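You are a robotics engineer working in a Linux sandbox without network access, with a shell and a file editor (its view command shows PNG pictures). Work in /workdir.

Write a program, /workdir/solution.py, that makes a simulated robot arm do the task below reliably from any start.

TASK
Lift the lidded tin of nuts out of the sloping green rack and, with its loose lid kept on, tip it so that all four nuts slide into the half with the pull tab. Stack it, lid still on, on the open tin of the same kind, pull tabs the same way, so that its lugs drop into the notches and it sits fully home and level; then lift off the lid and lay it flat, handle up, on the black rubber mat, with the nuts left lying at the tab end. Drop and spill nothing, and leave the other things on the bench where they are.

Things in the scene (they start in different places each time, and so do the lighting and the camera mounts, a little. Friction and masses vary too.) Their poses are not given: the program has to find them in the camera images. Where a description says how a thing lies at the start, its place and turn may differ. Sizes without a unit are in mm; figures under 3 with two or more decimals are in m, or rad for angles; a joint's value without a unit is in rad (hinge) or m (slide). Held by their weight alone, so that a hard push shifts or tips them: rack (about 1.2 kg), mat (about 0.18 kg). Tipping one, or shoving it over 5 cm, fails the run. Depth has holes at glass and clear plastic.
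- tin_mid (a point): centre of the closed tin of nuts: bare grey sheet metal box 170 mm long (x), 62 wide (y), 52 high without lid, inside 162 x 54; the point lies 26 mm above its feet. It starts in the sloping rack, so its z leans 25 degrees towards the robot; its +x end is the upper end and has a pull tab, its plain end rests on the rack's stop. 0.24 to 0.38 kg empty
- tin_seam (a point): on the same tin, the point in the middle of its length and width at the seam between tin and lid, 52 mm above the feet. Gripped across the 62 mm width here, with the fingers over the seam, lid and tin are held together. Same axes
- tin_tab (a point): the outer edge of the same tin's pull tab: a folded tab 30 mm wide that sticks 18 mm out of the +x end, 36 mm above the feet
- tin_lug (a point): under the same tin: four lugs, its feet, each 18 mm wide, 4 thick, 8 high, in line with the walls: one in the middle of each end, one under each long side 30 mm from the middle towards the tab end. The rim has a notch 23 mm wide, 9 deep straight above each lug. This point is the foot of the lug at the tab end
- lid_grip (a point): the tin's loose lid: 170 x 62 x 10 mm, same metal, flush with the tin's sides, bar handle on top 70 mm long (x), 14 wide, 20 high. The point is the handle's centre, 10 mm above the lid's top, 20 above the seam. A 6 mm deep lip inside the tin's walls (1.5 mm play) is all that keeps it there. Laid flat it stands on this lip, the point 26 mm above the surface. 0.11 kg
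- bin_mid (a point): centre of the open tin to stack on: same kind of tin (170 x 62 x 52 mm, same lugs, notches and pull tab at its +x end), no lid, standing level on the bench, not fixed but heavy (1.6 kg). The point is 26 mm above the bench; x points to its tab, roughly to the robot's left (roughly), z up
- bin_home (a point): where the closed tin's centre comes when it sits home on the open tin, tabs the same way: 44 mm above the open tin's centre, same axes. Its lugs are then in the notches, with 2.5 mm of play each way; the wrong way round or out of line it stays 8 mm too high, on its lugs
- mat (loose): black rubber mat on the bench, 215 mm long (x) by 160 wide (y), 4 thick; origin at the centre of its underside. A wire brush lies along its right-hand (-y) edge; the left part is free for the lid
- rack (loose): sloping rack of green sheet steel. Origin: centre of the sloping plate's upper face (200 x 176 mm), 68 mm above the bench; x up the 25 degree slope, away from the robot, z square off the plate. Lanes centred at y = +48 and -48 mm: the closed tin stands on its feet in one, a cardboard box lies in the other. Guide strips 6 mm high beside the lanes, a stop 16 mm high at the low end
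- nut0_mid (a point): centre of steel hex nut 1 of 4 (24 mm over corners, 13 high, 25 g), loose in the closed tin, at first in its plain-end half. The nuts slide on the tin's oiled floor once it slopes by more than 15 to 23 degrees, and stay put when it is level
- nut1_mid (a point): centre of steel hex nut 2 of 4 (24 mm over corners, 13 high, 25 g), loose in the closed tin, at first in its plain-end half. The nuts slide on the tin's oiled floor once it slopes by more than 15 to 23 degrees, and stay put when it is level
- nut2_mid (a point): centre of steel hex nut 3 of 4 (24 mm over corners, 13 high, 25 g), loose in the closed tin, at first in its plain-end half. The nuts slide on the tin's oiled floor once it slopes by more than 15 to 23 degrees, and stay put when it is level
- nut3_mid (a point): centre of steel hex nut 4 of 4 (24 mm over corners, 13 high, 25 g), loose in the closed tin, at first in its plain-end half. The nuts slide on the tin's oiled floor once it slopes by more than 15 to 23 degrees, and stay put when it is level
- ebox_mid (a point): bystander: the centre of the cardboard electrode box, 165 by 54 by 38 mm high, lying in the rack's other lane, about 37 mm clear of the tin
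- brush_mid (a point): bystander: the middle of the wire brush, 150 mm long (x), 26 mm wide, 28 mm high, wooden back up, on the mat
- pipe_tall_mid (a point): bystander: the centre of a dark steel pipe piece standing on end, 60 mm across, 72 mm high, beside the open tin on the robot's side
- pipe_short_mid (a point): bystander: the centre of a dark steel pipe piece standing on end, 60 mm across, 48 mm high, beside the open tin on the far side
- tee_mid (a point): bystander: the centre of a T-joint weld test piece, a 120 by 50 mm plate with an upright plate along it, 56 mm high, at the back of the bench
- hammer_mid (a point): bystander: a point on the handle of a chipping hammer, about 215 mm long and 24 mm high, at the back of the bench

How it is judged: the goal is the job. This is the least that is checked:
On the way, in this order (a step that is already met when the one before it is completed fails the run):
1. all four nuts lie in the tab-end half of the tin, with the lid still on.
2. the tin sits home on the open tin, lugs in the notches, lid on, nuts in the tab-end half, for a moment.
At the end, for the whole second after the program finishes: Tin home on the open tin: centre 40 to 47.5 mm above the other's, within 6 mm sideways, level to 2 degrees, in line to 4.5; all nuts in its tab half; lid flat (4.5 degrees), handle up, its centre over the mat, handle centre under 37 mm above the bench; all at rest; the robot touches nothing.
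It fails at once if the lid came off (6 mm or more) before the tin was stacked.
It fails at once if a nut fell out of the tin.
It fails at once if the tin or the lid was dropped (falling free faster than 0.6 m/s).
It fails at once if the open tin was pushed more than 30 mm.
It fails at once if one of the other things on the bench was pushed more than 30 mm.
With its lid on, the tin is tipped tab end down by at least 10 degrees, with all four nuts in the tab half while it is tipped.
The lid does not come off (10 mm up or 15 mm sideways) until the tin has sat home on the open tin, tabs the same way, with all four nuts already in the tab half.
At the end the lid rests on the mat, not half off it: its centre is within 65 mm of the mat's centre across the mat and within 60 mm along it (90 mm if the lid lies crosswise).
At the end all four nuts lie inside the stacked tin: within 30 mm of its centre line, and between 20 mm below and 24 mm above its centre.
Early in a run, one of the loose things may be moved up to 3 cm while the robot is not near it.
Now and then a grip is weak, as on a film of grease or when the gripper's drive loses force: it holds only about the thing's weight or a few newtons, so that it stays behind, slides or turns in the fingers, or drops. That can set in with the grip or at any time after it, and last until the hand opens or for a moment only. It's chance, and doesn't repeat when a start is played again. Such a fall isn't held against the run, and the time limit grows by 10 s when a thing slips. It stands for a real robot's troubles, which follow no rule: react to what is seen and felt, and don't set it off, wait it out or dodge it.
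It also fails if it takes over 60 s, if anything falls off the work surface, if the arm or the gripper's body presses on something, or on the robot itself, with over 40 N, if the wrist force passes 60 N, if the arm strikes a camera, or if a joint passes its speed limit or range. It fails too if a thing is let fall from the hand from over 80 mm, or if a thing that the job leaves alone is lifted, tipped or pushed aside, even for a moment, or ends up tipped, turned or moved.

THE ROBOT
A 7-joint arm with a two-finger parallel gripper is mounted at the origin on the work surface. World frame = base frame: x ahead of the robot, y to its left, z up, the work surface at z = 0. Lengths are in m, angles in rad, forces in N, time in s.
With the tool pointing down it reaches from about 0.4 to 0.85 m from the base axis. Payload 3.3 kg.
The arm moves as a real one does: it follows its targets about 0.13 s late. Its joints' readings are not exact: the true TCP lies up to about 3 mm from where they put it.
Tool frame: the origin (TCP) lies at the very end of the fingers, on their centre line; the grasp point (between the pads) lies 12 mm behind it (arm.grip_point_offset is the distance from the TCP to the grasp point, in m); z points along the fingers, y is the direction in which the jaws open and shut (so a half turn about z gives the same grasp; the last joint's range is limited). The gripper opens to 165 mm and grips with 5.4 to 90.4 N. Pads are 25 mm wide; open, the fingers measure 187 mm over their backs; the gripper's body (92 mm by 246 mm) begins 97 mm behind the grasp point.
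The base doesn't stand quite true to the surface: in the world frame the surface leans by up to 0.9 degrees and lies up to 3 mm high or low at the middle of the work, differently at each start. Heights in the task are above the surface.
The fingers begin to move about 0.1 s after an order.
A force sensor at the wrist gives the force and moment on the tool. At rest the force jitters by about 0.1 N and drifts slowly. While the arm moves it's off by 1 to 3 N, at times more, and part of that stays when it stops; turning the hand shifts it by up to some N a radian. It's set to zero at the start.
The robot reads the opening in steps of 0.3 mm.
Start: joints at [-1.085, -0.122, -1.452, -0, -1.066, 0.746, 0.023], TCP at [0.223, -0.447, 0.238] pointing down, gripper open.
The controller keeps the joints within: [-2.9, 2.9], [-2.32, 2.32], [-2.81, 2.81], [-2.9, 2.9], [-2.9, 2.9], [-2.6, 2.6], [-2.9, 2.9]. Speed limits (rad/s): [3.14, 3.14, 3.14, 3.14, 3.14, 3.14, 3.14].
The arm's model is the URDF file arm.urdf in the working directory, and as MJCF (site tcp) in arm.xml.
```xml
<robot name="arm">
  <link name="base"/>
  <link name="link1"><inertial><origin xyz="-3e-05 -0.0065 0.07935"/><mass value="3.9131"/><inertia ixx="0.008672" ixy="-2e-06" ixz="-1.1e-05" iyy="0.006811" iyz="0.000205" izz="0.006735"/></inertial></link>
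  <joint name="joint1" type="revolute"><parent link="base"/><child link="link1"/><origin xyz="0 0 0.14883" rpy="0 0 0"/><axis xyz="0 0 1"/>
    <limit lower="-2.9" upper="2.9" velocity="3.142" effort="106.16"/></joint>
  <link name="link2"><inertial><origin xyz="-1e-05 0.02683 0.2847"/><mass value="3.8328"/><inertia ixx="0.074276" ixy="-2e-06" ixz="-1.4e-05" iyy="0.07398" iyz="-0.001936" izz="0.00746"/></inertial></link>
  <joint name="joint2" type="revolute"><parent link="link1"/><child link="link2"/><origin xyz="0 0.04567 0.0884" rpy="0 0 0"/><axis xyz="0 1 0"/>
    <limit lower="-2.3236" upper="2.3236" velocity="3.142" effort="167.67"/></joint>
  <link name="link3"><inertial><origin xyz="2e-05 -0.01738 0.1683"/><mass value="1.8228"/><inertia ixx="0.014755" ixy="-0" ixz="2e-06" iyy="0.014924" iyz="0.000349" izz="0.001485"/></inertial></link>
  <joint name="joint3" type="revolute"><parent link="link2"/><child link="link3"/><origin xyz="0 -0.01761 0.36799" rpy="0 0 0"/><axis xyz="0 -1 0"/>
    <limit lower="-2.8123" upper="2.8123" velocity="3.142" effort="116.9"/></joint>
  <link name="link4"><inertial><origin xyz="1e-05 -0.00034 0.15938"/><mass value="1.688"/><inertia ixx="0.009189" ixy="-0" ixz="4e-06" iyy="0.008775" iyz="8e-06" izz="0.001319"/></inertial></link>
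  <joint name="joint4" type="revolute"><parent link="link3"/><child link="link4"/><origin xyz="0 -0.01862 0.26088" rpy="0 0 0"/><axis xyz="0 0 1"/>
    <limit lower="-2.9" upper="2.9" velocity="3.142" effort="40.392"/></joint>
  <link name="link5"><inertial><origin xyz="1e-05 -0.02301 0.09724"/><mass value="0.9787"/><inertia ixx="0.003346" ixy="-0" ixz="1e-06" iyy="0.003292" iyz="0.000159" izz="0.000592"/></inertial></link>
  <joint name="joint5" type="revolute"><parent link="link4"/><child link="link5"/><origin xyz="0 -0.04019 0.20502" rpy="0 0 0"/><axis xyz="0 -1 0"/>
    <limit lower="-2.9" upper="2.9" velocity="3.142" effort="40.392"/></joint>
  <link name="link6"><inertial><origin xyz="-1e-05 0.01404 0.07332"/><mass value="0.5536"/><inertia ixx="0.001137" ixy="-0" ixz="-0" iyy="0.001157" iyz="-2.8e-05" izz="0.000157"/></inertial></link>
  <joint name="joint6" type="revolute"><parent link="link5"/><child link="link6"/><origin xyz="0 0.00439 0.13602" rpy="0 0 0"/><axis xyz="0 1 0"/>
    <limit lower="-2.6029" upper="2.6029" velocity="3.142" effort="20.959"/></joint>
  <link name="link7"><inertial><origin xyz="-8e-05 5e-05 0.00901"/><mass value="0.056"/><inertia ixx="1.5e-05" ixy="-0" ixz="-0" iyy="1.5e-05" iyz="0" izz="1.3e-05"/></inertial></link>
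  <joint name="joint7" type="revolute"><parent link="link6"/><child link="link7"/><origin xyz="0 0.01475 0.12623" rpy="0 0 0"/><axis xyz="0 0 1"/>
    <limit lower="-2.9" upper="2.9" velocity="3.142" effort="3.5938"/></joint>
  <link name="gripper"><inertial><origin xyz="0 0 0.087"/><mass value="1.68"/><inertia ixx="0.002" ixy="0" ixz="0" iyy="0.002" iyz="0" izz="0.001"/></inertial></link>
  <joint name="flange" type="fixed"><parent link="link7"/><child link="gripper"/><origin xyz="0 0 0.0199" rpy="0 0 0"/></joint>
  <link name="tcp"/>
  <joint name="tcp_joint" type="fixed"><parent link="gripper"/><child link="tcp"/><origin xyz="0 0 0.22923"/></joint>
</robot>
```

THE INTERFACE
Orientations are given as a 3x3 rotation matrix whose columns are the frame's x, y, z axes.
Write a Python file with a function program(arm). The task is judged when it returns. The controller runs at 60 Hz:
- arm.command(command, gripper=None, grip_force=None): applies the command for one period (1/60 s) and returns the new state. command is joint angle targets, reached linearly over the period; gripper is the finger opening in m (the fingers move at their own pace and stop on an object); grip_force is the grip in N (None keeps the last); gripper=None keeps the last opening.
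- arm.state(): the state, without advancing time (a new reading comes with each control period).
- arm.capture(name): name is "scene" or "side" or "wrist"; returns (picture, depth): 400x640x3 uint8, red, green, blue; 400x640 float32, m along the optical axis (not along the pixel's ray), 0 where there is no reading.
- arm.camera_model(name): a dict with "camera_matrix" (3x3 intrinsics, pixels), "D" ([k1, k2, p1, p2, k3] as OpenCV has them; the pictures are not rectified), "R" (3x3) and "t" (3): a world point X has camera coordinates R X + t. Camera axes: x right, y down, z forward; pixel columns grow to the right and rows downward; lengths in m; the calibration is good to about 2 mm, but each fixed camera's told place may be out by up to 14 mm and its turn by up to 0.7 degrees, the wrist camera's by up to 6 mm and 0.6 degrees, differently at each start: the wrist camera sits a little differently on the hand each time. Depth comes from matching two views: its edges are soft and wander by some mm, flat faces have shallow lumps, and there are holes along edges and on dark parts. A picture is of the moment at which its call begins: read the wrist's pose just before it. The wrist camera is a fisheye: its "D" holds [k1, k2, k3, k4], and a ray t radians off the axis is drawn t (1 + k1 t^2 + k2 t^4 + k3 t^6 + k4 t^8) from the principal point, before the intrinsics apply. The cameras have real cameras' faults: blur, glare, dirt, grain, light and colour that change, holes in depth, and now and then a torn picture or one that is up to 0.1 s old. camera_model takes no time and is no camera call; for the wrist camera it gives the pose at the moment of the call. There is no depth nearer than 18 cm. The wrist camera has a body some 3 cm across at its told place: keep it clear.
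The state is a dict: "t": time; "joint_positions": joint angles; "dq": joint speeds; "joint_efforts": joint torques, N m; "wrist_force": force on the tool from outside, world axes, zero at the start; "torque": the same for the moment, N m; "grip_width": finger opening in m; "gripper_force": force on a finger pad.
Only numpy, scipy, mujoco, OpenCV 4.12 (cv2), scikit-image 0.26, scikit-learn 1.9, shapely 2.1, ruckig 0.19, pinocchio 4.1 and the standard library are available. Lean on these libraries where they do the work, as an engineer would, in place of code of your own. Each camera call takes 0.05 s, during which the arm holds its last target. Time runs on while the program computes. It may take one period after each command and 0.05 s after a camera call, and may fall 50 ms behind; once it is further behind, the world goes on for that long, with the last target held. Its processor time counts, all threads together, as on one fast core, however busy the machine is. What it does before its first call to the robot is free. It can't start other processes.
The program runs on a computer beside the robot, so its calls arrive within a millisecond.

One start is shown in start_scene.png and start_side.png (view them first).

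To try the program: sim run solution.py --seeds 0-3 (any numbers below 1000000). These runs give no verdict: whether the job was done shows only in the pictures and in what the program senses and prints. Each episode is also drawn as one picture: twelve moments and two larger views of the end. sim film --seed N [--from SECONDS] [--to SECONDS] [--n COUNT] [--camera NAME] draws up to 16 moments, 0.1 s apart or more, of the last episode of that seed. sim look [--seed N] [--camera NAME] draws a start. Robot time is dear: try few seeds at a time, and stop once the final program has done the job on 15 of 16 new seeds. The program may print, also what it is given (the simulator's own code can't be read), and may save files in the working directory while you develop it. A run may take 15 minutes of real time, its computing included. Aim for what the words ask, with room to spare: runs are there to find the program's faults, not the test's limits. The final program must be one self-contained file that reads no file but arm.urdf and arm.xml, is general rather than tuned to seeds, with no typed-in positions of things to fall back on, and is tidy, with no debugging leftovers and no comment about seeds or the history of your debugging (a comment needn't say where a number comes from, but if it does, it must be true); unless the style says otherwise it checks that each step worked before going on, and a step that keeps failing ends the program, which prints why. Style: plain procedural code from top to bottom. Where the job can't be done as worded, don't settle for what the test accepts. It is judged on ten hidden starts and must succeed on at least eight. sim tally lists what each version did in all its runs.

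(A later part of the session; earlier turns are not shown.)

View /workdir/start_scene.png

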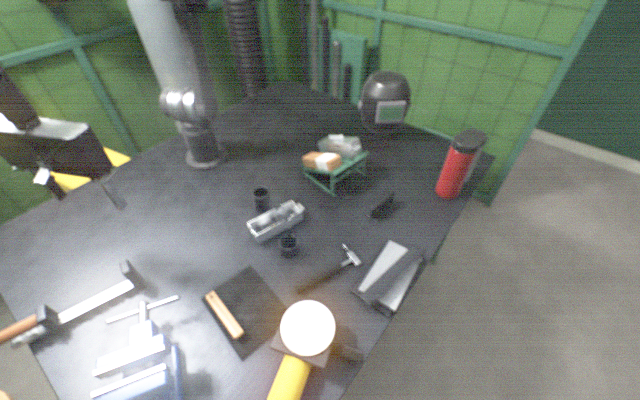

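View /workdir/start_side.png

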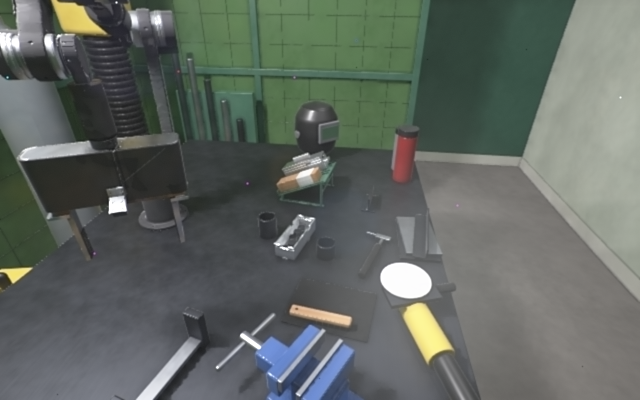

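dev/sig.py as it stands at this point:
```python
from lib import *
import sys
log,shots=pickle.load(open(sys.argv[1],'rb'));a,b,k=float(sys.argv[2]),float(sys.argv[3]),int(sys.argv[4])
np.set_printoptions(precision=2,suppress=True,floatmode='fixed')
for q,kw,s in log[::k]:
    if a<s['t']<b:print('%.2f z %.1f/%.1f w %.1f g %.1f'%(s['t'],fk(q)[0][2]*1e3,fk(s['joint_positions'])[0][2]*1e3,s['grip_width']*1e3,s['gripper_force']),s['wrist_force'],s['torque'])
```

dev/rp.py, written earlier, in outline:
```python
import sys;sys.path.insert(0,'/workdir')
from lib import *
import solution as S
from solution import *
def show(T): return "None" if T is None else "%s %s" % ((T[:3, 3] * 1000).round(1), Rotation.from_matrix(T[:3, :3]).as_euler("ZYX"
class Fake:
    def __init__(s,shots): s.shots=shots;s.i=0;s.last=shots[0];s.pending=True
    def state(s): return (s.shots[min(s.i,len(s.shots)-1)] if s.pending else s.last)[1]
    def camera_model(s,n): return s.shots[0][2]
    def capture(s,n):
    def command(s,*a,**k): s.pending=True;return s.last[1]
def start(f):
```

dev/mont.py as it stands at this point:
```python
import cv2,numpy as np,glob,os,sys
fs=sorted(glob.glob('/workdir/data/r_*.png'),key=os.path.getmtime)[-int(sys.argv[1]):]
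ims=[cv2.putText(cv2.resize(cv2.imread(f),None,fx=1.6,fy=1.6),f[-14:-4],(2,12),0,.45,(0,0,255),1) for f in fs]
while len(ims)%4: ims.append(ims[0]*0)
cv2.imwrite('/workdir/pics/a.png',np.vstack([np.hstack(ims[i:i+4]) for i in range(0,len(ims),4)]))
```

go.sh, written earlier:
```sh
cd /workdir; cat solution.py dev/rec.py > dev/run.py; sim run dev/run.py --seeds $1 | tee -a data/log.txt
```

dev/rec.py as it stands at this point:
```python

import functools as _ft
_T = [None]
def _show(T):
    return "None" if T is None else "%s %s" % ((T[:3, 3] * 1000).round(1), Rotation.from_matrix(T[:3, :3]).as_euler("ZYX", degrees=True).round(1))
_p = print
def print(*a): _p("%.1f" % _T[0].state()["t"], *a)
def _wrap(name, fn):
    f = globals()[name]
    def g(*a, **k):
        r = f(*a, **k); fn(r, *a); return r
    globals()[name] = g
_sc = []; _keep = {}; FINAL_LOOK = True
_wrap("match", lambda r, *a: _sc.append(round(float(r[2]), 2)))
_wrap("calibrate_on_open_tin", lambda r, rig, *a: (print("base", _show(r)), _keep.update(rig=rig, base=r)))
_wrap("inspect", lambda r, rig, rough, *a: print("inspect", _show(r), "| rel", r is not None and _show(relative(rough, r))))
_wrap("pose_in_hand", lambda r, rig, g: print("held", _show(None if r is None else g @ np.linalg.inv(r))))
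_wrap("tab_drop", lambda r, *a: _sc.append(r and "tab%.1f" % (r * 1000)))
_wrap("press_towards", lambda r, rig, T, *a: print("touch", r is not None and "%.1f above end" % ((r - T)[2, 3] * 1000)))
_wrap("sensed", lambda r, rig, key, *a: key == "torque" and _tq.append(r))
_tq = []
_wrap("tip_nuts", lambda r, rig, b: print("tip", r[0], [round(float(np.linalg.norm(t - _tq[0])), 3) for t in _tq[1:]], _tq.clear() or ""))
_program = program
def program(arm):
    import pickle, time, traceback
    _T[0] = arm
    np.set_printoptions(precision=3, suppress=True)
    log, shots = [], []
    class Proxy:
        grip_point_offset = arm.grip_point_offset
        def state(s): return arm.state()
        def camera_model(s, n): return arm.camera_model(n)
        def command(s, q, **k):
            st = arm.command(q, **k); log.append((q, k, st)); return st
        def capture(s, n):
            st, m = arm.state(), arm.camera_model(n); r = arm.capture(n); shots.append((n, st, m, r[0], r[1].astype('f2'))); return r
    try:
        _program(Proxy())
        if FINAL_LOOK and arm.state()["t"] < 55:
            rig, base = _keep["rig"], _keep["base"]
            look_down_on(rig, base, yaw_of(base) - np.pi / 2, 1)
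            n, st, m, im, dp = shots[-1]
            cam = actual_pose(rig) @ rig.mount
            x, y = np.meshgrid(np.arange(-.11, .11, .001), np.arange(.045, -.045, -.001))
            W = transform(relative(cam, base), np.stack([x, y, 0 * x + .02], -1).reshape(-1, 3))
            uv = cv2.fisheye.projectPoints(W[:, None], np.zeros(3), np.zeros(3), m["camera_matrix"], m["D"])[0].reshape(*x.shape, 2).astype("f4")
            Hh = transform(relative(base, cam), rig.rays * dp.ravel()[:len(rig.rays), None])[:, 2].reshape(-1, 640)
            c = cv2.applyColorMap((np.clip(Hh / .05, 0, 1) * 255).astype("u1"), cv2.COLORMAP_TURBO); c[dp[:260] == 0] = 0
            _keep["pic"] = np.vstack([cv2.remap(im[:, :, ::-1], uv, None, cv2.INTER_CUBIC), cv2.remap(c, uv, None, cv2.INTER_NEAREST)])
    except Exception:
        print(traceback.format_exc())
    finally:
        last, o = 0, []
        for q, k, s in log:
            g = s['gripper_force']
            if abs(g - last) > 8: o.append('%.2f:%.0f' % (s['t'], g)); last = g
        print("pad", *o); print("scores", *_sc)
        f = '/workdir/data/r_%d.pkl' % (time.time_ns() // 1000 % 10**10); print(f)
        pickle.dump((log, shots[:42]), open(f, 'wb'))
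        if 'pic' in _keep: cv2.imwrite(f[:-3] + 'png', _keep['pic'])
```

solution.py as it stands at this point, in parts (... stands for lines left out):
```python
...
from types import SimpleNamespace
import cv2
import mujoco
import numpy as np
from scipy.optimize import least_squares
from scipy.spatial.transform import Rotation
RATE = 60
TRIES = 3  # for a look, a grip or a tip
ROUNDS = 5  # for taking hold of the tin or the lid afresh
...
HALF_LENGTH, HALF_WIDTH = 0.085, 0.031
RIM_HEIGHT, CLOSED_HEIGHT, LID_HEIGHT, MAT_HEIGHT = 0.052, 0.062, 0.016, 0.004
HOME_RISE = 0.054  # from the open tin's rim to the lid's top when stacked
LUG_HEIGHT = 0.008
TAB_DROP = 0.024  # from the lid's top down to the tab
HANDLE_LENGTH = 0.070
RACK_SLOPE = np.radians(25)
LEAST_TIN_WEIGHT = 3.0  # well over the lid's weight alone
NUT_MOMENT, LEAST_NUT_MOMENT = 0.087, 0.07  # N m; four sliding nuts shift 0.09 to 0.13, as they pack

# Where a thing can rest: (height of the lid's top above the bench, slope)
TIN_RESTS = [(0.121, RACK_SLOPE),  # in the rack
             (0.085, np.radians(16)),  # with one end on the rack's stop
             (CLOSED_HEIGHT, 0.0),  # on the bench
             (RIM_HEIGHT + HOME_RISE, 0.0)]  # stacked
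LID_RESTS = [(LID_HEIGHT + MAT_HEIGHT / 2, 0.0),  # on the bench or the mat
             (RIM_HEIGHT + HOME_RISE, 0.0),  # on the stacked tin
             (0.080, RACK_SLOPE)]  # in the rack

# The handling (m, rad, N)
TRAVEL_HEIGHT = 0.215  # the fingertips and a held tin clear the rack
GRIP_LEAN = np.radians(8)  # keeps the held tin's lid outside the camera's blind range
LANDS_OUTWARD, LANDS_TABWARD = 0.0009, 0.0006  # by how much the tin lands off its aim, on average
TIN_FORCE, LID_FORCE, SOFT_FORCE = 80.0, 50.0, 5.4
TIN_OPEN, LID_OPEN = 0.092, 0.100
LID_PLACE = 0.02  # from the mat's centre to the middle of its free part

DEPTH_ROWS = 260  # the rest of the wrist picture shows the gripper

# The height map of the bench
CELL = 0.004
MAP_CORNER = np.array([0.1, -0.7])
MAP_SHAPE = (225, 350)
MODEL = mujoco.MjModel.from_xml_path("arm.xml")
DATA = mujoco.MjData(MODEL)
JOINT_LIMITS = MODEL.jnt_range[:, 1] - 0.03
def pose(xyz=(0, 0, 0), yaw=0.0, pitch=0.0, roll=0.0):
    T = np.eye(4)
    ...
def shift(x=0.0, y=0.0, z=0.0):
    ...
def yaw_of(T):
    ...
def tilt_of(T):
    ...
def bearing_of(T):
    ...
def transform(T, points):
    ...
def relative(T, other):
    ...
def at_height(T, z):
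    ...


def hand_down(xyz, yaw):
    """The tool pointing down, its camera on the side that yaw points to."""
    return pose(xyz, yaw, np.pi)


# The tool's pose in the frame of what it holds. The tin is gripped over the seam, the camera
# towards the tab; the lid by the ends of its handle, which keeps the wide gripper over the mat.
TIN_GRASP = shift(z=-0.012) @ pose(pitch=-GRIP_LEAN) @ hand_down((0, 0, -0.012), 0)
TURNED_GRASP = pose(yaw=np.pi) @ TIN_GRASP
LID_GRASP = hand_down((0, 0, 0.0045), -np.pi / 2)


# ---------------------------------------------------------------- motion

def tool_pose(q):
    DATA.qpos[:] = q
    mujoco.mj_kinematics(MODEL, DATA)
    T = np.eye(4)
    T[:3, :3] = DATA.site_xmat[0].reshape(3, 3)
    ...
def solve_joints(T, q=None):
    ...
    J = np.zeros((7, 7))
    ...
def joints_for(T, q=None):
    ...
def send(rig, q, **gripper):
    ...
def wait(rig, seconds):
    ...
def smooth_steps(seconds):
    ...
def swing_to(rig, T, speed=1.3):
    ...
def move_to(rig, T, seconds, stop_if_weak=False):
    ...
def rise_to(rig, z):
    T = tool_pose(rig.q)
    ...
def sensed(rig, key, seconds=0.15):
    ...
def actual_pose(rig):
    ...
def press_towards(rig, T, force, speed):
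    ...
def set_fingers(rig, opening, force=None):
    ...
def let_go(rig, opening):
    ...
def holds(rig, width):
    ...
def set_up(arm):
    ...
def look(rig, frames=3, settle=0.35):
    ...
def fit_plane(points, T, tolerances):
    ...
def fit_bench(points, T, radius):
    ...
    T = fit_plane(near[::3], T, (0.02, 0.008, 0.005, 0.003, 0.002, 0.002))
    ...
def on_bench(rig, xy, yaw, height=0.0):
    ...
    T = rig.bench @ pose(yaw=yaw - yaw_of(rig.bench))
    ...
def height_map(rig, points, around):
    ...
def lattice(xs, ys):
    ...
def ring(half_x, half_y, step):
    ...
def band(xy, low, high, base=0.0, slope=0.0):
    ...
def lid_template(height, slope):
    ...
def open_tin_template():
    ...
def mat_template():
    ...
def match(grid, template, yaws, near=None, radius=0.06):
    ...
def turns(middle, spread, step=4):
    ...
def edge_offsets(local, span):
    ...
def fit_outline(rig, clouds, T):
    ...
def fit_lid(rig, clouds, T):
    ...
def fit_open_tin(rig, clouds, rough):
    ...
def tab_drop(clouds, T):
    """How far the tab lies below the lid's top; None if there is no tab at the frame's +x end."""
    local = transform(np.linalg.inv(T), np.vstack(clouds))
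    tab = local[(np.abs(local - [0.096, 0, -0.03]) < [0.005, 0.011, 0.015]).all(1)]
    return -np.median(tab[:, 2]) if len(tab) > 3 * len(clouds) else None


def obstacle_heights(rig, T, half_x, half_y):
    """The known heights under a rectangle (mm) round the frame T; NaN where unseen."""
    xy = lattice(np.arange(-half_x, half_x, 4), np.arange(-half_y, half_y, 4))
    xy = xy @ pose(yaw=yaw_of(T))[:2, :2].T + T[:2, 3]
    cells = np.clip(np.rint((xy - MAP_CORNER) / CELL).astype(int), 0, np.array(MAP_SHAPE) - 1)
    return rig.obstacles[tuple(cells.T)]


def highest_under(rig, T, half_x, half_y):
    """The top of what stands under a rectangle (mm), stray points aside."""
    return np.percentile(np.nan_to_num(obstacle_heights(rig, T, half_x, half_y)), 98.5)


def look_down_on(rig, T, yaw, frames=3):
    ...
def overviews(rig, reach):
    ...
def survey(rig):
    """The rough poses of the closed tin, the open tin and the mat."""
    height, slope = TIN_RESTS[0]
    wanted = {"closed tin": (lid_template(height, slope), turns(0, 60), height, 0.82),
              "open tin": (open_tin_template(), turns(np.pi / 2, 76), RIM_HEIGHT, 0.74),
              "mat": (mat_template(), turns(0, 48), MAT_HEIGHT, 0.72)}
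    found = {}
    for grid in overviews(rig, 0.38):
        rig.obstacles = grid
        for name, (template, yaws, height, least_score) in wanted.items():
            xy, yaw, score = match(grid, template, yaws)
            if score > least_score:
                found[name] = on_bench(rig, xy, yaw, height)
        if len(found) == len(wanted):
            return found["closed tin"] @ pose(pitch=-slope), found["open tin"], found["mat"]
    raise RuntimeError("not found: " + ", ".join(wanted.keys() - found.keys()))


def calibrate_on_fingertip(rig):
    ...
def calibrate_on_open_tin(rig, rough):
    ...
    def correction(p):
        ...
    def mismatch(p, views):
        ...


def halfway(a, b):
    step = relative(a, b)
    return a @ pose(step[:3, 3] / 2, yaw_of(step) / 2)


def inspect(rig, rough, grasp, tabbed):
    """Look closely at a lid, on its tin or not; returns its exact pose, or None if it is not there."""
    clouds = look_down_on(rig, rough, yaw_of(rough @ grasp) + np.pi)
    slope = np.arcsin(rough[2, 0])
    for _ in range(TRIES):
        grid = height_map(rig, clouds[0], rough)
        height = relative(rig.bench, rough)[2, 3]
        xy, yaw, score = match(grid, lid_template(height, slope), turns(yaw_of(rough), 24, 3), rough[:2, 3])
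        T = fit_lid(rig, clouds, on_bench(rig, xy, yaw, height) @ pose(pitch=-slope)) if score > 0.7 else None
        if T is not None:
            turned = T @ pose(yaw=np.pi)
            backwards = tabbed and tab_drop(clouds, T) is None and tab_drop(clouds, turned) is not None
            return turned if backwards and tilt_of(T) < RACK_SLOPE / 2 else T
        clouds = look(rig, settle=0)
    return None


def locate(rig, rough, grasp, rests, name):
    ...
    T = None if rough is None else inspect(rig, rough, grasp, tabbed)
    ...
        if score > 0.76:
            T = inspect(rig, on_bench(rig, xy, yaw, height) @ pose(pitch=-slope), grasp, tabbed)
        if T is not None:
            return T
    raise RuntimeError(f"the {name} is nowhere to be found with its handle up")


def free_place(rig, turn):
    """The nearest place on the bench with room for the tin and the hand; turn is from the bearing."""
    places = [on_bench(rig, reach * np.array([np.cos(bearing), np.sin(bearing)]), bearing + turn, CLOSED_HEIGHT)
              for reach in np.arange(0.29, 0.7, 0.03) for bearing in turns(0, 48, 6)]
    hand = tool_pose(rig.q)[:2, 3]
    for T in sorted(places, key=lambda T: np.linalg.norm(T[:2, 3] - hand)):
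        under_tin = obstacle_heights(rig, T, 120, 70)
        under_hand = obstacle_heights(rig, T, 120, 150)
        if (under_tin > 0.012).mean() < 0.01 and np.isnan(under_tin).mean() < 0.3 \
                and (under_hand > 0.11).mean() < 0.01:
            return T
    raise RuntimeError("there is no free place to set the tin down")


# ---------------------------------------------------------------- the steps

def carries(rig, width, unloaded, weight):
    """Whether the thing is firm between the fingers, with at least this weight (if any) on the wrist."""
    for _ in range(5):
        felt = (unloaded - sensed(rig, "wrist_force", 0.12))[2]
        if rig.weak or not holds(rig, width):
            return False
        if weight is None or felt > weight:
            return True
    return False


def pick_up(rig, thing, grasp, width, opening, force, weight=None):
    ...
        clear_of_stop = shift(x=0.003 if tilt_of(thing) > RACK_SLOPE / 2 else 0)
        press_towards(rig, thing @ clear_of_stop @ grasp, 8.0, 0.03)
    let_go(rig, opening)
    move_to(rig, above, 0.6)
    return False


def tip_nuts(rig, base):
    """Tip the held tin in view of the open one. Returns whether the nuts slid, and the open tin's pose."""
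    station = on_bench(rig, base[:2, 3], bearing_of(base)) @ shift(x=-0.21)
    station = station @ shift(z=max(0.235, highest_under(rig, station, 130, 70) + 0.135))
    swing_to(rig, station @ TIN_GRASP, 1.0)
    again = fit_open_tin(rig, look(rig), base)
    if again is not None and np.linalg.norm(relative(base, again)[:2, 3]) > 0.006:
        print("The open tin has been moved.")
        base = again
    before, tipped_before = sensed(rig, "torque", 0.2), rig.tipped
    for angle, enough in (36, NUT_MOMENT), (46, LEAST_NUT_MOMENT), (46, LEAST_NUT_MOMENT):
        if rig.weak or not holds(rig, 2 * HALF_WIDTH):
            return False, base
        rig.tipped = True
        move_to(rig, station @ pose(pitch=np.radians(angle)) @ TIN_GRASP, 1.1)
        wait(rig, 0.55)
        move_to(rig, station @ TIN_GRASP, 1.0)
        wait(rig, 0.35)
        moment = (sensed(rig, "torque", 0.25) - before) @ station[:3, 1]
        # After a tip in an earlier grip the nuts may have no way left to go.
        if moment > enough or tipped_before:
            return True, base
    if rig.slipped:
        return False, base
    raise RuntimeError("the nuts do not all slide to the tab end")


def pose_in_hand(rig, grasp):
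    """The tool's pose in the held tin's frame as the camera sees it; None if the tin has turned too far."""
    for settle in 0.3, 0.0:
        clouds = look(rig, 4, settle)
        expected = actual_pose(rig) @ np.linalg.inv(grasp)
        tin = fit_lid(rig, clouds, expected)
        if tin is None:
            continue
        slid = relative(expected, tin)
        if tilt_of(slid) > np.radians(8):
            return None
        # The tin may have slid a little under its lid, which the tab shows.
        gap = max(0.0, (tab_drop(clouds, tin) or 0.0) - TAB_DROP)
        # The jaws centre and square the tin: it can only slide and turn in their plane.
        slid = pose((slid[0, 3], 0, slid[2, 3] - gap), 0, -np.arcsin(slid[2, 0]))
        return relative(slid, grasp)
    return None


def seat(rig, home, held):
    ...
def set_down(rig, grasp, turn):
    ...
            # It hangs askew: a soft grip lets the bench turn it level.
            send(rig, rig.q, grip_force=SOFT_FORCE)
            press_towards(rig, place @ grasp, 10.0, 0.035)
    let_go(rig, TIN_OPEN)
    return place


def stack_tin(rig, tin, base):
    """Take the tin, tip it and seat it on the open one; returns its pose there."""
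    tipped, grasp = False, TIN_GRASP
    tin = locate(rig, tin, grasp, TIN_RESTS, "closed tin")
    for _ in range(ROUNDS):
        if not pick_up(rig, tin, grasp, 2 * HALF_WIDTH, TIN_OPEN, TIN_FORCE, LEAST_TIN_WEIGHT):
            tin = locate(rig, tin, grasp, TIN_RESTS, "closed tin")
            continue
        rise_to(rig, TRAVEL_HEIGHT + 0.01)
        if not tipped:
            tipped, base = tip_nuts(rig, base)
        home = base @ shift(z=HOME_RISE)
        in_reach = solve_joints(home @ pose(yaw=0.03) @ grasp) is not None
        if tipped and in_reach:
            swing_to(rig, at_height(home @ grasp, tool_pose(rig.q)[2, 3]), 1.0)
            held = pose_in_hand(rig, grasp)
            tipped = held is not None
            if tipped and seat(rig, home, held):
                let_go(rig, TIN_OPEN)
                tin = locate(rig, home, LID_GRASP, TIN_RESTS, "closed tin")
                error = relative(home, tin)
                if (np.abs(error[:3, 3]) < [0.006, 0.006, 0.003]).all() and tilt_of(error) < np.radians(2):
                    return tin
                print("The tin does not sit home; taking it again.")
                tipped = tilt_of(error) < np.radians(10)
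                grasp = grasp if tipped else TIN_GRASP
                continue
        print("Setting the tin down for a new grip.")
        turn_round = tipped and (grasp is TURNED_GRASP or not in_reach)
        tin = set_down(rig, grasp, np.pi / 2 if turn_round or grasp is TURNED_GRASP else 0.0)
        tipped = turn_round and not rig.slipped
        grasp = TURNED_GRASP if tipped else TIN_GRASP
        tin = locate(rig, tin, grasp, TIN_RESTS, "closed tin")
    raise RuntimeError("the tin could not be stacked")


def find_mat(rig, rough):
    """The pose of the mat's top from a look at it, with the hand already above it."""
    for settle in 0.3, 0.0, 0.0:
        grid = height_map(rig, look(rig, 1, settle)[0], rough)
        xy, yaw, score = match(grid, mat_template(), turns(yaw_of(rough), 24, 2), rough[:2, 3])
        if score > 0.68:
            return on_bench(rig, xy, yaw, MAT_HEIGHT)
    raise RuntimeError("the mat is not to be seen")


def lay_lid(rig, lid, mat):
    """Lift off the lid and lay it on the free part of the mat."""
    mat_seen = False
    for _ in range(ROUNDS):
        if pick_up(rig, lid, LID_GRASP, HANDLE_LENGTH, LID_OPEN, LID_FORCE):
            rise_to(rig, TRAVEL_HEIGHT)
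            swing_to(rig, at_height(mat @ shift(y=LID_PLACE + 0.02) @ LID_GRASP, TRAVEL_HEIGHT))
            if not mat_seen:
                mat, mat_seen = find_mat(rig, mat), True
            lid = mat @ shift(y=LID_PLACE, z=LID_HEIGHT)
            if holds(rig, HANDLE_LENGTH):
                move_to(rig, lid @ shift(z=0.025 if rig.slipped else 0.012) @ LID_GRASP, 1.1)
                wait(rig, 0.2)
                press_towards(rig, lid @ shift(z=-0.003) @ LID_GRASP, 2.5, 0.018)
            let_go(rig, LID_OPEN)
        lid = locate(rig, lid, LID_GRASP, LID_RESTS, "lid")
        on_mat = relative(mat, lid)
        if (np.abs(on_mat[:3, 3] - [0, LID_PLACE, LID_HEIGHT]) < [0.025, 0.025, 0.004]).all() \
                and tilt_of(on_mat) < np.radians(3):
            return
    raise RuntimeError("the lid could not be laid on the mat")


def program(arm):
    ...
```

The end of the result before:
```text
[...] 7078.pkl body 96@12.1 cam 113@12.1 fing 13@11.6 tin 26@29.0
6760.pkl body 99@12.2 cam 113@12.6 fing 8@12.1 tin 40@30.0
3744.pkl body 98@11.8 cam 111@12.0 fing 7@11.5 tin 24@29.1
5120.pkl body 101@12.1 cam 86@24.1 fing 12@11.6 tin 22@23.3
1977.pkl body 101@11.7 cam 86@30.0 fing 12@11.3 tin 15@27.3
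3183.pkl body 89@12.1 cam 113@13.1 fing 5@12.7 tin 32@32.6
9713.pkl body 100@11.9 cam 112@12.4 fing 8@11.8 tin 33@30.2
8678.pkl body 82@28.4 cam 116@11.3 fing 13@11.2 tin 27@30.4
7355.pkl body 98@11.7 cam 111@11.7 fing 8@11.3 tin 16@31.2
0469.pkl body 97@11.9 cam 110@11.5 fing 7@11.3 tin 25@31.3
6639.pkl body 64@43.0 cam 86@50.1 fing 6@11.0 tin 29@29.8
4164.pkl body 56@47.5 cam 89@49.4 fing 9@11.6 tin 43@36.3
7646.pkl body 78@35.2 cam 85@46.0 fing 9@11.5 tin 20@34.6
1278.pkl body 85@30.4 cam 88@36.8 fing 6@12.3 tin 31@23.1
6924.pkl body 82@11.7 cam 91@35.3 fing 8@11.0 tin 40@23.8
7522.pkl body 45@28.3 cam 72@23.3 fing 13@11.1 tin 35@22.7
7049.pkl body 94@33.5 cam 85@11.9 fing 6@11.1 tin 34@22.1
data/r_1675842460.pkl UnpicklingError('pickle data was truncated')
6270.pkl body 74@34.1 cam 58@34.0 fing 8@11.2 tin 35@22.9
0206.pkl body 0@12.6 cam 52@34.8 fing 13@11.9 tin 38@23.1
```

```bash
cd /workdir; python3 dev/sig.py data/r_1667260206.pkl 10.6 15.5 9; cat > dev/h.py <<'E'
from rp import *
f='data/r_1667260206.pkl'
log,shots=pickle.load(open(f,'rb'));rig,tin,base,mat,m0=start(f);base=calibrate_on_open_tin(rig,base)
A=[]
for i in range(len(shots)):
    rig.arm.i=i;rig.arm.pending=True;c=look(rig,1)[0];T=tool_pose(shots[i][1]['joint_positions']);A.append(c[(c[:,2]>.12)&(c[:,1]>.47)&(c[:,0]<.7)&(np.linalg.norm(c-T[:3,3],axis=1)>.13)])
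P=np.vstack(A);np.save('data/helmet.npy',P[::5])
for t in (11.4,11.8,12.6,13.2,13.6,14.0,14.4):
    s=min(log,key=lambda l:abs(l[2]['t']-t))[2];T=tool_pose(s['joint_positions']);L=transform(np.linalg.inv(T),P)
    k=(abs(L[:,0])<.046)&(L[:,2]<-.109)&(L[:,2]>-.23);Q=L[k];print(t,T[:3,3],len(Q) and Q[np.argsort(Q[:,1])[min(30,len(Q)-1)]])
E
python3 dev/h.py; sim film --seed 112 --from 11 --to 14.5 --n 8 --camera side
```

```text
10.62 z 194.5/207.2 w 119.2 g 0.0 [1.01 0.46 0.89] [0.02 0.06 0.00]
10.77 z 168.6/187.8 w 93.8 g 0.0 [-3.46 -1.72  2.12] [0.09 0.28 0.01]
10.92 z 146.4/162.3 w 92.0 g 0.0 [ 0.19 -0.54 -0.14] [ 0.14  0.52 -0.04]
11.07 z 137.4/142.5 w 92.0 g 0.0 [ 0.19  1.83 -1.53] [ 0.24  0.82 -0.02]
11.22 z 136.4/136.0 w 92.0 g 0.0 [ 0.46  0.63 -1.21] [ 0.25  0.88 -0.03]
11.37 z 127.6/135.2 w 92.0 g 0.0 [0.09 0.47 1.33] [ 0.22  0.81 -0.02]
11.52 z 110.5/125.8 w 92.0 g 0.0 [-0.58  1.11  0.72] [0.24 0.80 0.01]
11.67 z 96.2/108.6 w 92.0 g 0.0 [ 0.58 -0.20  0.26] [ 0.26  0.86 -0.02]
11.82 z 92.1/96.2 w 92.0 g 0.0 [ 1.34 -0.60  0.27] [ 0.23  0.86 -0.01]
11.97 z 92.1/92.8 w 92.0 g 0.0 [ 1.34 -0.61  0.07] [ 0.25  0.83 -0.02]
12.12 z 92.1/92.6 w 92.0 g 0.0 [ 1.09 -0.18  0.20] [ 0.24  0.83 -0.03]
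12.27 z 92.1/92.4 w 88.9 g 0.0 [ 0.96 -0.31  0.27] [ 0.24  0.83 -0.02]
12.42 z 92.1/92.2 w 61.7 g 80.0 [1.18 0.68 0.47] [ 0.16  0.65 -0.02]
12.57 z 92.1/92.2 w 61.7 g 80.0 [ 2.06  0.90 -0.31] [0.41 0.63 0.14]
12.72 z 92.2/92.2 w 61.7 g 80.0 [ 3.07  0.69 -0.93] [0.46 0.51 0.19]
12.87 z 95.9/92.2 w 61.7 g 80.0 [4.21 1.03 0.11] [0.55 0.17 0.29]
13.02 z 97.0/92.4 w 61.7 g 80.0 [ 3.49 -1.35 -4.38] [0.50 0.78 0.13]
13.17 z 97.6/93.5 w 61.7 g 80.0 [ 2.15 -0.39 -5.02] [ 0.35  1.15 -0.03]
13.32 z 105.2/96.9 w 61.7 g 80.0 [ 0.69 -0.61 -5.42] [0.44 1.50 0.01]
13.47 z 114.2/106.5 w 61.7 g 80.0 [ 0.49 -0.15 -5.12] [ 0.41  1.48 -0.02]
13.62 z 115.9/114.7 w 61.7 g 80.0 [ 0.32 -1.10 -3.88] [ 0.42  1.41 -0.01]
13.77 z 127.1/117.2 w 61.7 g 80.0 [ 0.21 -0.41 -6.77] [ 0.47  1.58 -0.01]
13.92 z 161.2/133.4 w 61.7 g 80.0 [ 1.75 -0.34 -6.82] [ 0.44  1.61 -0.03]
14.07 z 200.8/169.7 w 61.7 g 80.0 [ 1.96 -0.04 -3.80] [ 0.41  1.47 -0.02]
14.22 z 222.8/206.5 w 61.7 g 80.0 [ 1.28 -1.18 -2.28] [ 0.37  1.32 -0.01]
14.37 z 225.0/223.5 w 61.7 g 80.0 [ 0.76  0.16 -2.89] [ 0.40  1.34 -0.00]
14.52 z 223.6/224.0 w 61.7 g 80.0 [ 0.95  0.48 -5.32] [ 0.49  1.44 -0.03]
14.67 z 218.9/223.3 w 61.7 g 80.0 [ 0.09  3.16 -4.43] [0.83 1.45 0.21]
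14.82 z 211.8/219.1 w 61.7 g 80.0 [ 1.71  0.40 -5.18] [0.81 1.18 0.16]
14.97 z 205.0/212.3 w 61.7 g 80.0 [ 3.52  0.09 -3.64] [0.67 0.71 0.08]
15.12 z 201.6/206.4 w 61.7 g 80.0 [ 1.62 -2.49 -6.00] [ 0.10  0.44 -0.07]
15.27 z 202.2/204.0 w 61.7 g 80.0 [-0.45 -3.42 -7.13] [ 0.01  0.45 -0.05]
15.42 z 204.4/205.1 w 61.7 g 80.0 [-1.04 -3.32 -6.48] [-0.11  0.49 -0.05]
11.4 [0.4559 0.3893 0.1342] [-0.0104  0.1482 -0.1091]
11.8 [0.4753 0.3817 0.097 ] [-0.0046  0.1283 -0.1095]
12.6 [0.4773 0.3837 0.0922] [ 0.0129  0.1251 -0.1135]
13.2 [0.4752 0.3802 0.0939] [ 0.0154  0.1283 -0.1094]
13.6 [0.4692 0.3847 0.1143] [ 0.0213  0.1329 -0.1103]
14.0 [0.4684 0.3836 0.1521] [ 0.0119  0.1557 -0.1123]
14.4 [0.4691 0.3849 0.2244] 0
picture: /workdir/pics/part_2_112.png
```

```bash
cd /workdir; python3 - <<'E'
s=open('solution.py').read()
def rep(a,b,n=1):
    global s
    assert s.count(a)==n,(a,s.count(a))
    s=s.replace(a,b)
rep("GRIP_LEAN = np.radians(8)  # keeps the held tin's lid outside the camera's blind range",
    "GRIP_LEANS = np.radians([8, 15, 22])  # the least keeps the held lid beyond the camera's blind range")
rep("TIN_OPEN, LID_OPEN = 0.092, 0.100","TIN_OPEN, LID_OPEN = 0.085, 0.100")
rep(s[s.index("# The tool's pose in the frame of what it holds"):s.index("# ---------------------------------------------------------------- motion")],"")
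rep("LID_PLACE = 0.02","LID_SIDE = -np.pi / 2  # the camera's side of the lid while the jaws hold the handle's ends\nLID_PLACE = 0.02")
rep(s[s.index("def obstacle_heights"):s.index("def highest_under")],'''def patch(T, half_x, half_y):
    """Points that fill a rectangle (mm) in the frame's xy plane."""
    xy = lattice(np.arange(-half_x, half_x, 4), np.arange(-half_y, half_y, 4))
    return transform(T, np.c_[xy, np.zeros(len(xy))])


def obstacle_heights(rig, points):
    """The known heights of what stands under the points; NaN where unseen."""
    cells = np.rint((points[:, :2] - MAP_CORNER) / CELL).astype(int)
    return rig.obstacles[tuple(np.clip(cells, 0, np.array(MAP_SHAPE) - 1).T)]


''')
rep("obstacle_heights(rig, T, half_x, half_y)","obstacle_heights(rig, patch(T, half_x, half_y))")
rep("obstacle_heights(rig, T, 120, 70)","obstacle_heights(rig, patch(T, 120, 70))")
rep("obstacle_heights(rig, T, 120, 150)","obstacle_heights(rig, patch(T, 120, 150))")
rep('''    for grid in overviews(rig, 0.38):''','''    for slack, grid in zip((0.0, 0.07), overviews(rig, 0.38)):''')
rep("score > least_score:","score > least_score - slack:")
rep("MAT_HEIGHT, 0.72)","MAT_HEIGHT, 0.74)")
rep("        if score > 0.68:\n","        if score > 0.62:\n")
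rep(s[s.index("def inspect("):s.index("def free_place")],'''def inspect(rig, rough, side, tabbed):
    """Look closely at a lid, on its tin or not; returns its exact pose, or None if it is not there."""
    clouds = look_down_on(rig, rough, yaw_of(rough) + side)
    slope = np.arcsin(rough[2, 0])
    for attempt in range(2):
        if attempt:  # glare leaves holes in the depth, and moves with the camera
            move_to(rig, tool_pose(rig.q) @ shift(-0.03, 0.05, -0.03), 0.6)
            clouds = look(rig)
        grid = height_map(rig, clouds[0], rough)
        height = relative(rig.bench, rough)[2, 3]
        xy, yaw, score = match(grid, lid_template(height, slope), turns(yaw_of(rough), 24, 3), rough[:2, 3])
        if score < 0.7:
            continue
        T = fit_lid(rig, clouds, on_bench(rig, xy, yaw, height) @ pose(pitch=-slope))
        if T is not None:
            turned = T @ pose(yaw=np.pi)
            backwards = tabbed and tab_drop(clouds, T) is None and tab_drop(clouds, turned) is not None
            return turned if backwards and tilt_of(T) < RACK_SLOPE / 2 else T
    return None


def locate(rig, name, rough, side):
    """The exact pose of the "tin" or the "lid", seen from a side; searches if it is not where expected."""
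    T = None if rough is None else inspect(rig, rough, side, name == "tin")
    if T is not None:
        return T
    print(f"The {name} is not where it should be; searching.")
    for grid in overviews(rig, 0.3):
        finds = [match(grid, lid_template(height, slope), turns(0, 60) if slope else turns(np.pi / 2, 88))
                 + (height, slope) for height, slope in RESTS[name]]
        xy, yaw, score, height, slope = max(finds, key=lambda find: find[2])
        if score > 0.76:
            T = inspect(rig, on_bench(rig, xy, yaw, height) @ pose(pitch=-slope), side, name == "tin")
        if T is not None:
            return T
    raise RuntimeError(f"the {name} is nowhere to be found with its handle up")


''')
rep(s[s.index("TIN_RESTS = ["):s.index("# The handling")],'''RESTS = {"tin": [(0.121, RACK_SLOPE),  # in the rack
                 (0.085, np.radians(16)),  # with one end on the rack's stop
                 (CLOSED_HEIGHT, 0.0),  # on the bench
                 (RIM_HEIGHT + HOME_RISE, 0.0)],  # stacked
         "lid": [(LID_HEIGHT + MAT_HEIGHT / 2, 0.0),  # on the bench or the mat
                 (RIM_HEIGHT + HOME_RISE, 0.0),  # on the stacked tin
                 (0.080, RACK_SLOPE)]}  # in the rack

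''')
rep("TIN_RESTS[0]",'RESTS["tin"][0]')
rep('''def carries(rig''','''def tin_grasp(rig, tin, side):
    """The tool's pose in the tin's frame: pads over the seam, leaning back until the body has room."""
    for lean in GRIP_LEANS:
        grasp = pose((0, 0, -0.012), side, -lean) @ hand_down((0, 0, -0.012), 0)
        body = patch(tin @ grasp @ shift(z=-0.109), 56, 138)
        if (obstacle_heights(rig, body) > body[:, 2]).mean() < 0.003:
            break
    return grasp


def carries(rig''')
rep("def tip_nuts(rig, base):","def tip_nuts(rig, grasp, base):")
a=s.index("def tip_nuts");b=s.index("def pose_in_hand");s=s[:a]+s[a:b].replace("TIN_GRASP","grasp")+s[b:]
rep('''        return relative(slid, grasp)
    return None
''','''        return relative(slid, grasp)
    return None if rig.slipped else grasp
''')
rep(s[s.index("def stack_tin"):s.index("def find_mat")],'''def sits_home(home, tin):
    error = relative(home, tin)
    return (np.abs(error[:3, 3]) < [0.006, 0.006, 0.003]).all() and tilt_of(error) < np.radians(2)


def stack_tin(rig, tin, base):
    """Take the tin, tip it and seat it on the open one; returns its pose there."""
    tipped = False
    side = 0.0  # the camera is over the tab, unless the wrist cannot turn far enough for that
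    tin = locate(rig, "tin", tin, side)
    for _ in range(ROUNDS):
        grasp = tin_grasp(rig, tin, side)
        if not pick_up(rig, tin, grasp, 2 * HALF_WIDTH, TIN_OPEN, TIN_FORCE, LEAST_TIN_WEIGHT):
            tin = locate(rig, "tin", tin, side)
            continue
        rise_to(rig, TRAVEL_HEIGHT + 0.01)
        if not tipped:
            tipped, base = tip_nuts(rig, grasp, base)

        home = base @ shift(z=HOME_RISE)
        in_reach = solve_joints(home @ pose(yaw=0.03) @ grasp) is not None
        if tipped and in_reach:
            swing_to(rig, at_height(home @ grasp, tool_pose(rig.q)[2, 3]), 1.0)
            held = pose_in_hand(rig, grasp)
            if held is not None and seat(rig, home, held):
                let_go(rig, TIN_OPEN)
                tin = locate(rig, "tin", home, LID_SIDE)
                if sits_home(home, tin):
                    return tin
                print("The tin does not sit home; taking it again.")
                tipped = tilt_of(tin) < np.radians(10)
                side = side if tipped else 0.0
                continue

        # It has slipped, would not go in, or must be held from the other side.
        print("Setting the tin down for a new grip.")
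        tipped = tipped and not in_reach and not rig.slipped
        tin = set_down(rig, grasp, np.pi / 2 if side or tipped else 0.0)
        side = np.pi if tipped else 0.0
        tin = locate(rig, "tin", tin, side)
    raise RuntimeError("the tin could not be stacked")


''')
rep('''    mat_seen = False
''','''    # Held by the ends of its handle, so that the wide gripper stays over the mat.
    grasp = hand_down((0, 0, 0.0045), LID_SIDE)
    mat_seen = False
''')
rep('locate(rig, lid, LID_GRASP, LID_RESTS, "lid")','locate(rig, "lid", lid, LID_SIDE)')
s=s.replace("LID_GRASP","grasp")
open('solution.py','w').write(s)
E
sed -i 's/lambda r, rig, b: print("tip"/lambda r, rig, g, b: print("tip", "lean %.0f" % np.degrees(np.arcsin(abs(g[0, 2])))/; s/% np.degrees(np.arcsin(abs(g\[0, 2\]))), r/% np.degrees(np.arcsin(abs(g[0, 2]))), r/' dev/rec.py; grep -n '"tip"' dev/rec.py; python3 -m pyflakes solution.py 2>&1 | head; bash dev/go.sh 112-112;  bash dev/go.sh 125-131; python3 dev/mont.py 8
```

View /workdir/pics/a.png

```text
22:_wrap("tip_nuts", lambda r, rig, g, b: print("tip", "lean %.0f" % np.degrees(np.arcsin(abs(g[0, 2]))), r[0], [round(float(np.linalg.norm(t - _tq[0])), 3) for t in _tq[1:]], _tq.clear() or ""))
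seed 112: ran (40.86 s, 0.23 s of it while the program computed)
  peaks (forces smoothed over 0.04 s; joint_speed as a share of its limit): {'wrist_N': 9.98, 'joint_speed': 0.78}
  printed:
    7.7 base [616.6  24.5  48.6] [64.6  0.2 -1. ]
    10.4 inspect [464.7 386.  113. ] [-14.1 -26.   -0.3] | rel [-1.3  6.  -0.5] [1.5 0.  0.9]
    20.0 tip lean 22 True [0.116] 
    22.0 held [-3.7  0.   0.7] [0.  0.2 0. ]
    24.6 touch 5.0 above end
    28.0 inspect [617.4  23.9 103.3] [64.9  0.3 -1.1] | rel [-0.4 -1.9  0.7] [ 0.3  0.  -0.1]
    35.4 touch 3.5 above end
    38.1 inspect [ 534.1 -336.2   19.2] [ 5.9 -0.5 -0.9] | rel [ 0.3 -0.4  0.7] [-0.1  0.  -0. ]
    38.1 Done: the tin is stacked and its lid lies on the mat.
    39.5 pad 12.50:81 24.73:0 30.08:50 35.50:0
    39.5 scores 0.82 0.89 0.9 0.94 0.95 0.93 tab24.1 0.79 tab24.1 0.98 tab23.8 0.89 1.0
    39.5 /workdir/data/r_3110559837.pkl
1 run
seed 125: ran (40.86 s, 0.28 s of it while the program computed)
  peaks (forces smoothed over 0.04 s; joint_speed as a share of its limit): {'wrist_N': 8.0, 'joint_speed': 0.78}
  printed:
    7.7 base [557.3 333.2  51.6] [129.9   0.4  -0.7]
    9.6 inspect [ 589.4 -112.1  119. ] [-11.3 -25.5  -0.2] | rel [ 3.8  5.2 -1.6] [ 4.3 -0.1  1.5]
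    19.0 tip lean 8 True [0.092] 
    21.4 held [-3.4  0.   0.3] [ 0.  -0.3  0. ]
    24.0 touch 6.3 above end
    27.1 inspect [557.6 332.4 106.5] [129.5   0.4  -0.7] | rel [-1.2 -0.4  0.9] [-0.4 -0.   0. ]
    34.8 touch 3.7 above end
    37.5 inspect [603.5  84.7  19.7] [ 0.2 -0.8  0. ] | rel [-0.2  0.7  0.4] [ 0.2 -0.   0. ]
    37.5 Done: the tin is stacked and its lid lies on the mat.
    39.5 pad 11.73:81 24.08:0 29.17:50 34.92:0
    39.5 scores 0.99 0.82 0.93 0.97 0.98 0.93 tab24.2 0.93 tab24.2 0.97 tab24.3 0.89 1.0
    39.5 /workdir/data/r_3215166725.pkl
seed 126: ran (41.52 s, 0.22 s of it while the program computed)
  peaks (forces smoothed over 0.04 s; joint_speed as a share of its limit): {'wrist_N': 9.95, 'joint_speed': 0.77}
  printed:
    7.8 base [ 436.3 -116.5   50.4] [101.   1.  -0.]
    10.3 inspect [455.8 265.8 115.6] [ -1.8 -25.5  -0.5] | rel [ 1.6 -2.3  3.5] [1.5 0.2 1.5]
    19.7 tip lean 8 True [0.098] 
    22.4 held [-4.2  0.  -3.3] [ 0.  -0.5  0. ]
    24.9 touch 6.6 above end
    27.9 inspect [ 436.8 -117.1  105.5] [101.4   1.   -0.1] | rel [-1.6 -0.4  1.1] [ 0.4  0.1 -0.1]
    35.5 touch 4.0 above end
    38.2 inspect [ 578.4 -310.1   21.4] [-8.1 -0.3 -1.4] | rel [-0.  -2.2  0.6] [-0.1 -0.1 -0.4]
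    38.2 Done: the tin is stacked and its lid lies on the mat.
    40.1 pad 12.40:81 13.92:60 13.93:34 13.95:19 13.97:80 25.05:0 30.07:50 35.67:0
    40.1 scores 0.92 0.94 0.88 0.95 0.97 0.92 tab24.7 0.93 tab26.3 0.97 tab24.3 0.86 1.0
    40.1 /workdir/data/r_3218475828.pkl
seed 127: ran (39.85 s, 0.3 s of it while the program computed)
  peaks (forces smoothed over 0.04 s; joint_speed as a share of its limit): {'wrist_N': 12.09, 'joint_speed': 0.78}
  printed:
    7.8 base [515.9 285.6  47.3] [103.3   0.2  -0.8]
    9.4 inspect [ 448.9 -111.3  114.9] [ 24.5 -25.4  -0.7] | rel [ 0.7 -3.4  2.6] [ 0.3  0.4 -0.2]
    18.8 tip lean 8 True [0.1] 
    20.8 held [-3.2  0.  -0.1] [0. 0. 0.]
    23.3 touch 7.0 above end
    26.5 inspect [517.3 284.7 102.8] [103.    0.2  -0.8] | rel [-1.4 -2.   1.5] [-0.3  0.   0. ]
    34.1 touch 4.2 above end
    36.9 inspect [ 466.5 -275.6   15.2] [-8.  -0.6 -0.5] | rel [-0.2  0.5  0.6] [ 0.  -0.  -0.2]
    36.9 Done: the tin is stacked and its lid lies on the mat.
    38.5 pad 11.52:80 23.40:0 28.60:50 34.25:0
    38.5 scores 1.0 0.87 0.91 0.93 0.93 0.97 tab24.7 0.88 tab24.2 0.98 tab24.4 0.89 1.0
    38.5 /workdir/data/r_3211547458.pkl
seed 128: ran (39.86 s, 0.29 s of it while the program computed)
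  peaks (forces smoothed over 0.04 s; joint_speed as a share of its limit): {'wrist_N': 10.64, 'joint_speed': 0.77}
  printed:
    7.7 base [511.1 207.3  51.9] [98.2 -0.1  0. ]
    9.5 inspect [570.6 -64.6 118.2] [  4.  -24.9   0.1] | rel [-2.6  7.4 -2.4] [ 3.7 -0.   1.7]
    18.7 tip lean 8 True [0.116] 
    20.7 held [-1.7  0.  -0.4] [ 0. -0.  0.]
    23.3 touch 4.7 above end
    26.5 inspect [512.1 205.4 106.5] [97.8 -0.2  0. ] | rel [-1.9 -0.7  0.7] [-0.5 -0.  -0. ]
    34.1 touch 3.8 above end
    36.9 inspect [ 428.9 -332.8   19.3] [-3.9  0.3 -0. ] | rel [-0.5 -0.9  0.7] [ 0.1 -0.1  0.2]
    36.9 Done: the tin is stacked and its lid lies on the mat.
    38.4 pad 11.55:80 23.46:0 28.63:50 34.27:0
    38.4 scores 0.99 0.93 0.86 0.98 0.97 0.93 tab24.3 0.89 tab24.2 0.97 tab24.1 0.89 1.0
    38.4 /workdir/data/r_3211464994.pkl
seed 129: ran (39.83 s, 0.3 s of it while the program computed)
  peaks (forces smoothed over 0.04 s; joint_speed as a share of its limit): {'wrist_N': 9.31, 'joint_speed': 0.77}
  printed:
    7.8 base [533.8 270.7  54.6] [101.1  -0.   -1.2]
    9.7 inspect [ 480.7 -257.3  116.8] [ 29.6 -25.7  -0.5] | rel [ 5.1 -5.3 -5.6] [ 1.4 -0.   0.2]
    19.2 tip lean 8 True [0.104] 
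    21.2 held [-0.9  0.  -1.2] [0.  0.3 0. ]
    23.9 touch 4.8 above end
    27.0 inspect [535.  268.6 108.8] [100.3  -0.1  -1.1] | rel [-2.2 -1.9  0.2] [-0.9 -0.1  0.1]
    34.4 touch 2.9 above end
    37.0 inspect [622.4  80.1  22.8] [ 6.4 -1.  -0.1] | rel [ 0.8  0.2 -0. ] [ 0.4  0.1 -0.2]
    37.0 Done: the tin is stacked and its lid lies on the mat.
    38.5 pad 11.80:80 24.00:0 29.12:50 34.47:0
    38.5 scores 0.95 0.85 0.95 0.96 0.96 0.98 tab24.2 0.9 tab23.9 0.96 tab23.8 0.89 1.0
    38.5 /workdir/data/r_3301542272.pkl
seed 130: stopped at 11.82 s: the arm or the gripper's body pressed on something with over 40 N (gripper body/arm wrist3 on helmet_c2) (11.82 s, 0.11 s of it while the program computed)
  peaks (forces smoothed over 0.04 s; joint_speed as a share of its limit): {'wrist_N': 42.39, 'joint_speed': 0.77}
  printed:
    7.9 base [451.6 -76.   53.2] [95.4 -0.  -0.3]
    10.6 inspect [515.5 393.6 124.1] [-16.5 -25.4   0.7] | rel [ 1.8 10.1  0.4] [-4.   0.  -1.2]
seed 131: ran (40.25 s, 0.28 s of it while the program computed)
  peaks (forces smoothed over 0.04 s; joint_speed as a share of its limit): {'wrist_N': 11.81, 'joint_speed': 0.78}
  printed:
    7.7 base [534.3 357.6  52.1] [95.2  0.2 -0.1]
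    9.6 inspect [597.3 -61.2 119.6] [ -6.7 -25.1  -0.6] | rel [-4.2 -1.5 -2.8] [1.1 0.2 0.2]
    18.9 tip lean 8 True [0.107] 
    20.6 held [-2.3  0.   0.1] [0.  0.2 0. ]
    23.3 touch 4.2 above end
    26.5 inspect [536.  357.3 106.1] [94.9  0.1 -0.3] | rel [-0.7 -1.8 -0.1] [-0.2 -0.1 -0.1]
    34.4 touch 2.7 above end
    37.1 inspect [ 395.5 -320.8   22.5] [ 2.5  0.1 -0.6] | rel [ 0.2 -0.9  0.4] [ 0.5 -0.1 -0.1]
    37.1 Done: the tin is stacked and its lid lies on the mat.
    38.9 pad 11.68:80 23.46:0 28.66:50 34.52:0
    38.9 scores 0.99 0.86 0.93 0.94 0.94 0.99 tab24.3 0.89 tab23.9 0.98 tab24.1 0.89 1.0
    38.9 /workdir/data/r_3306206922.pkl
7 run
```

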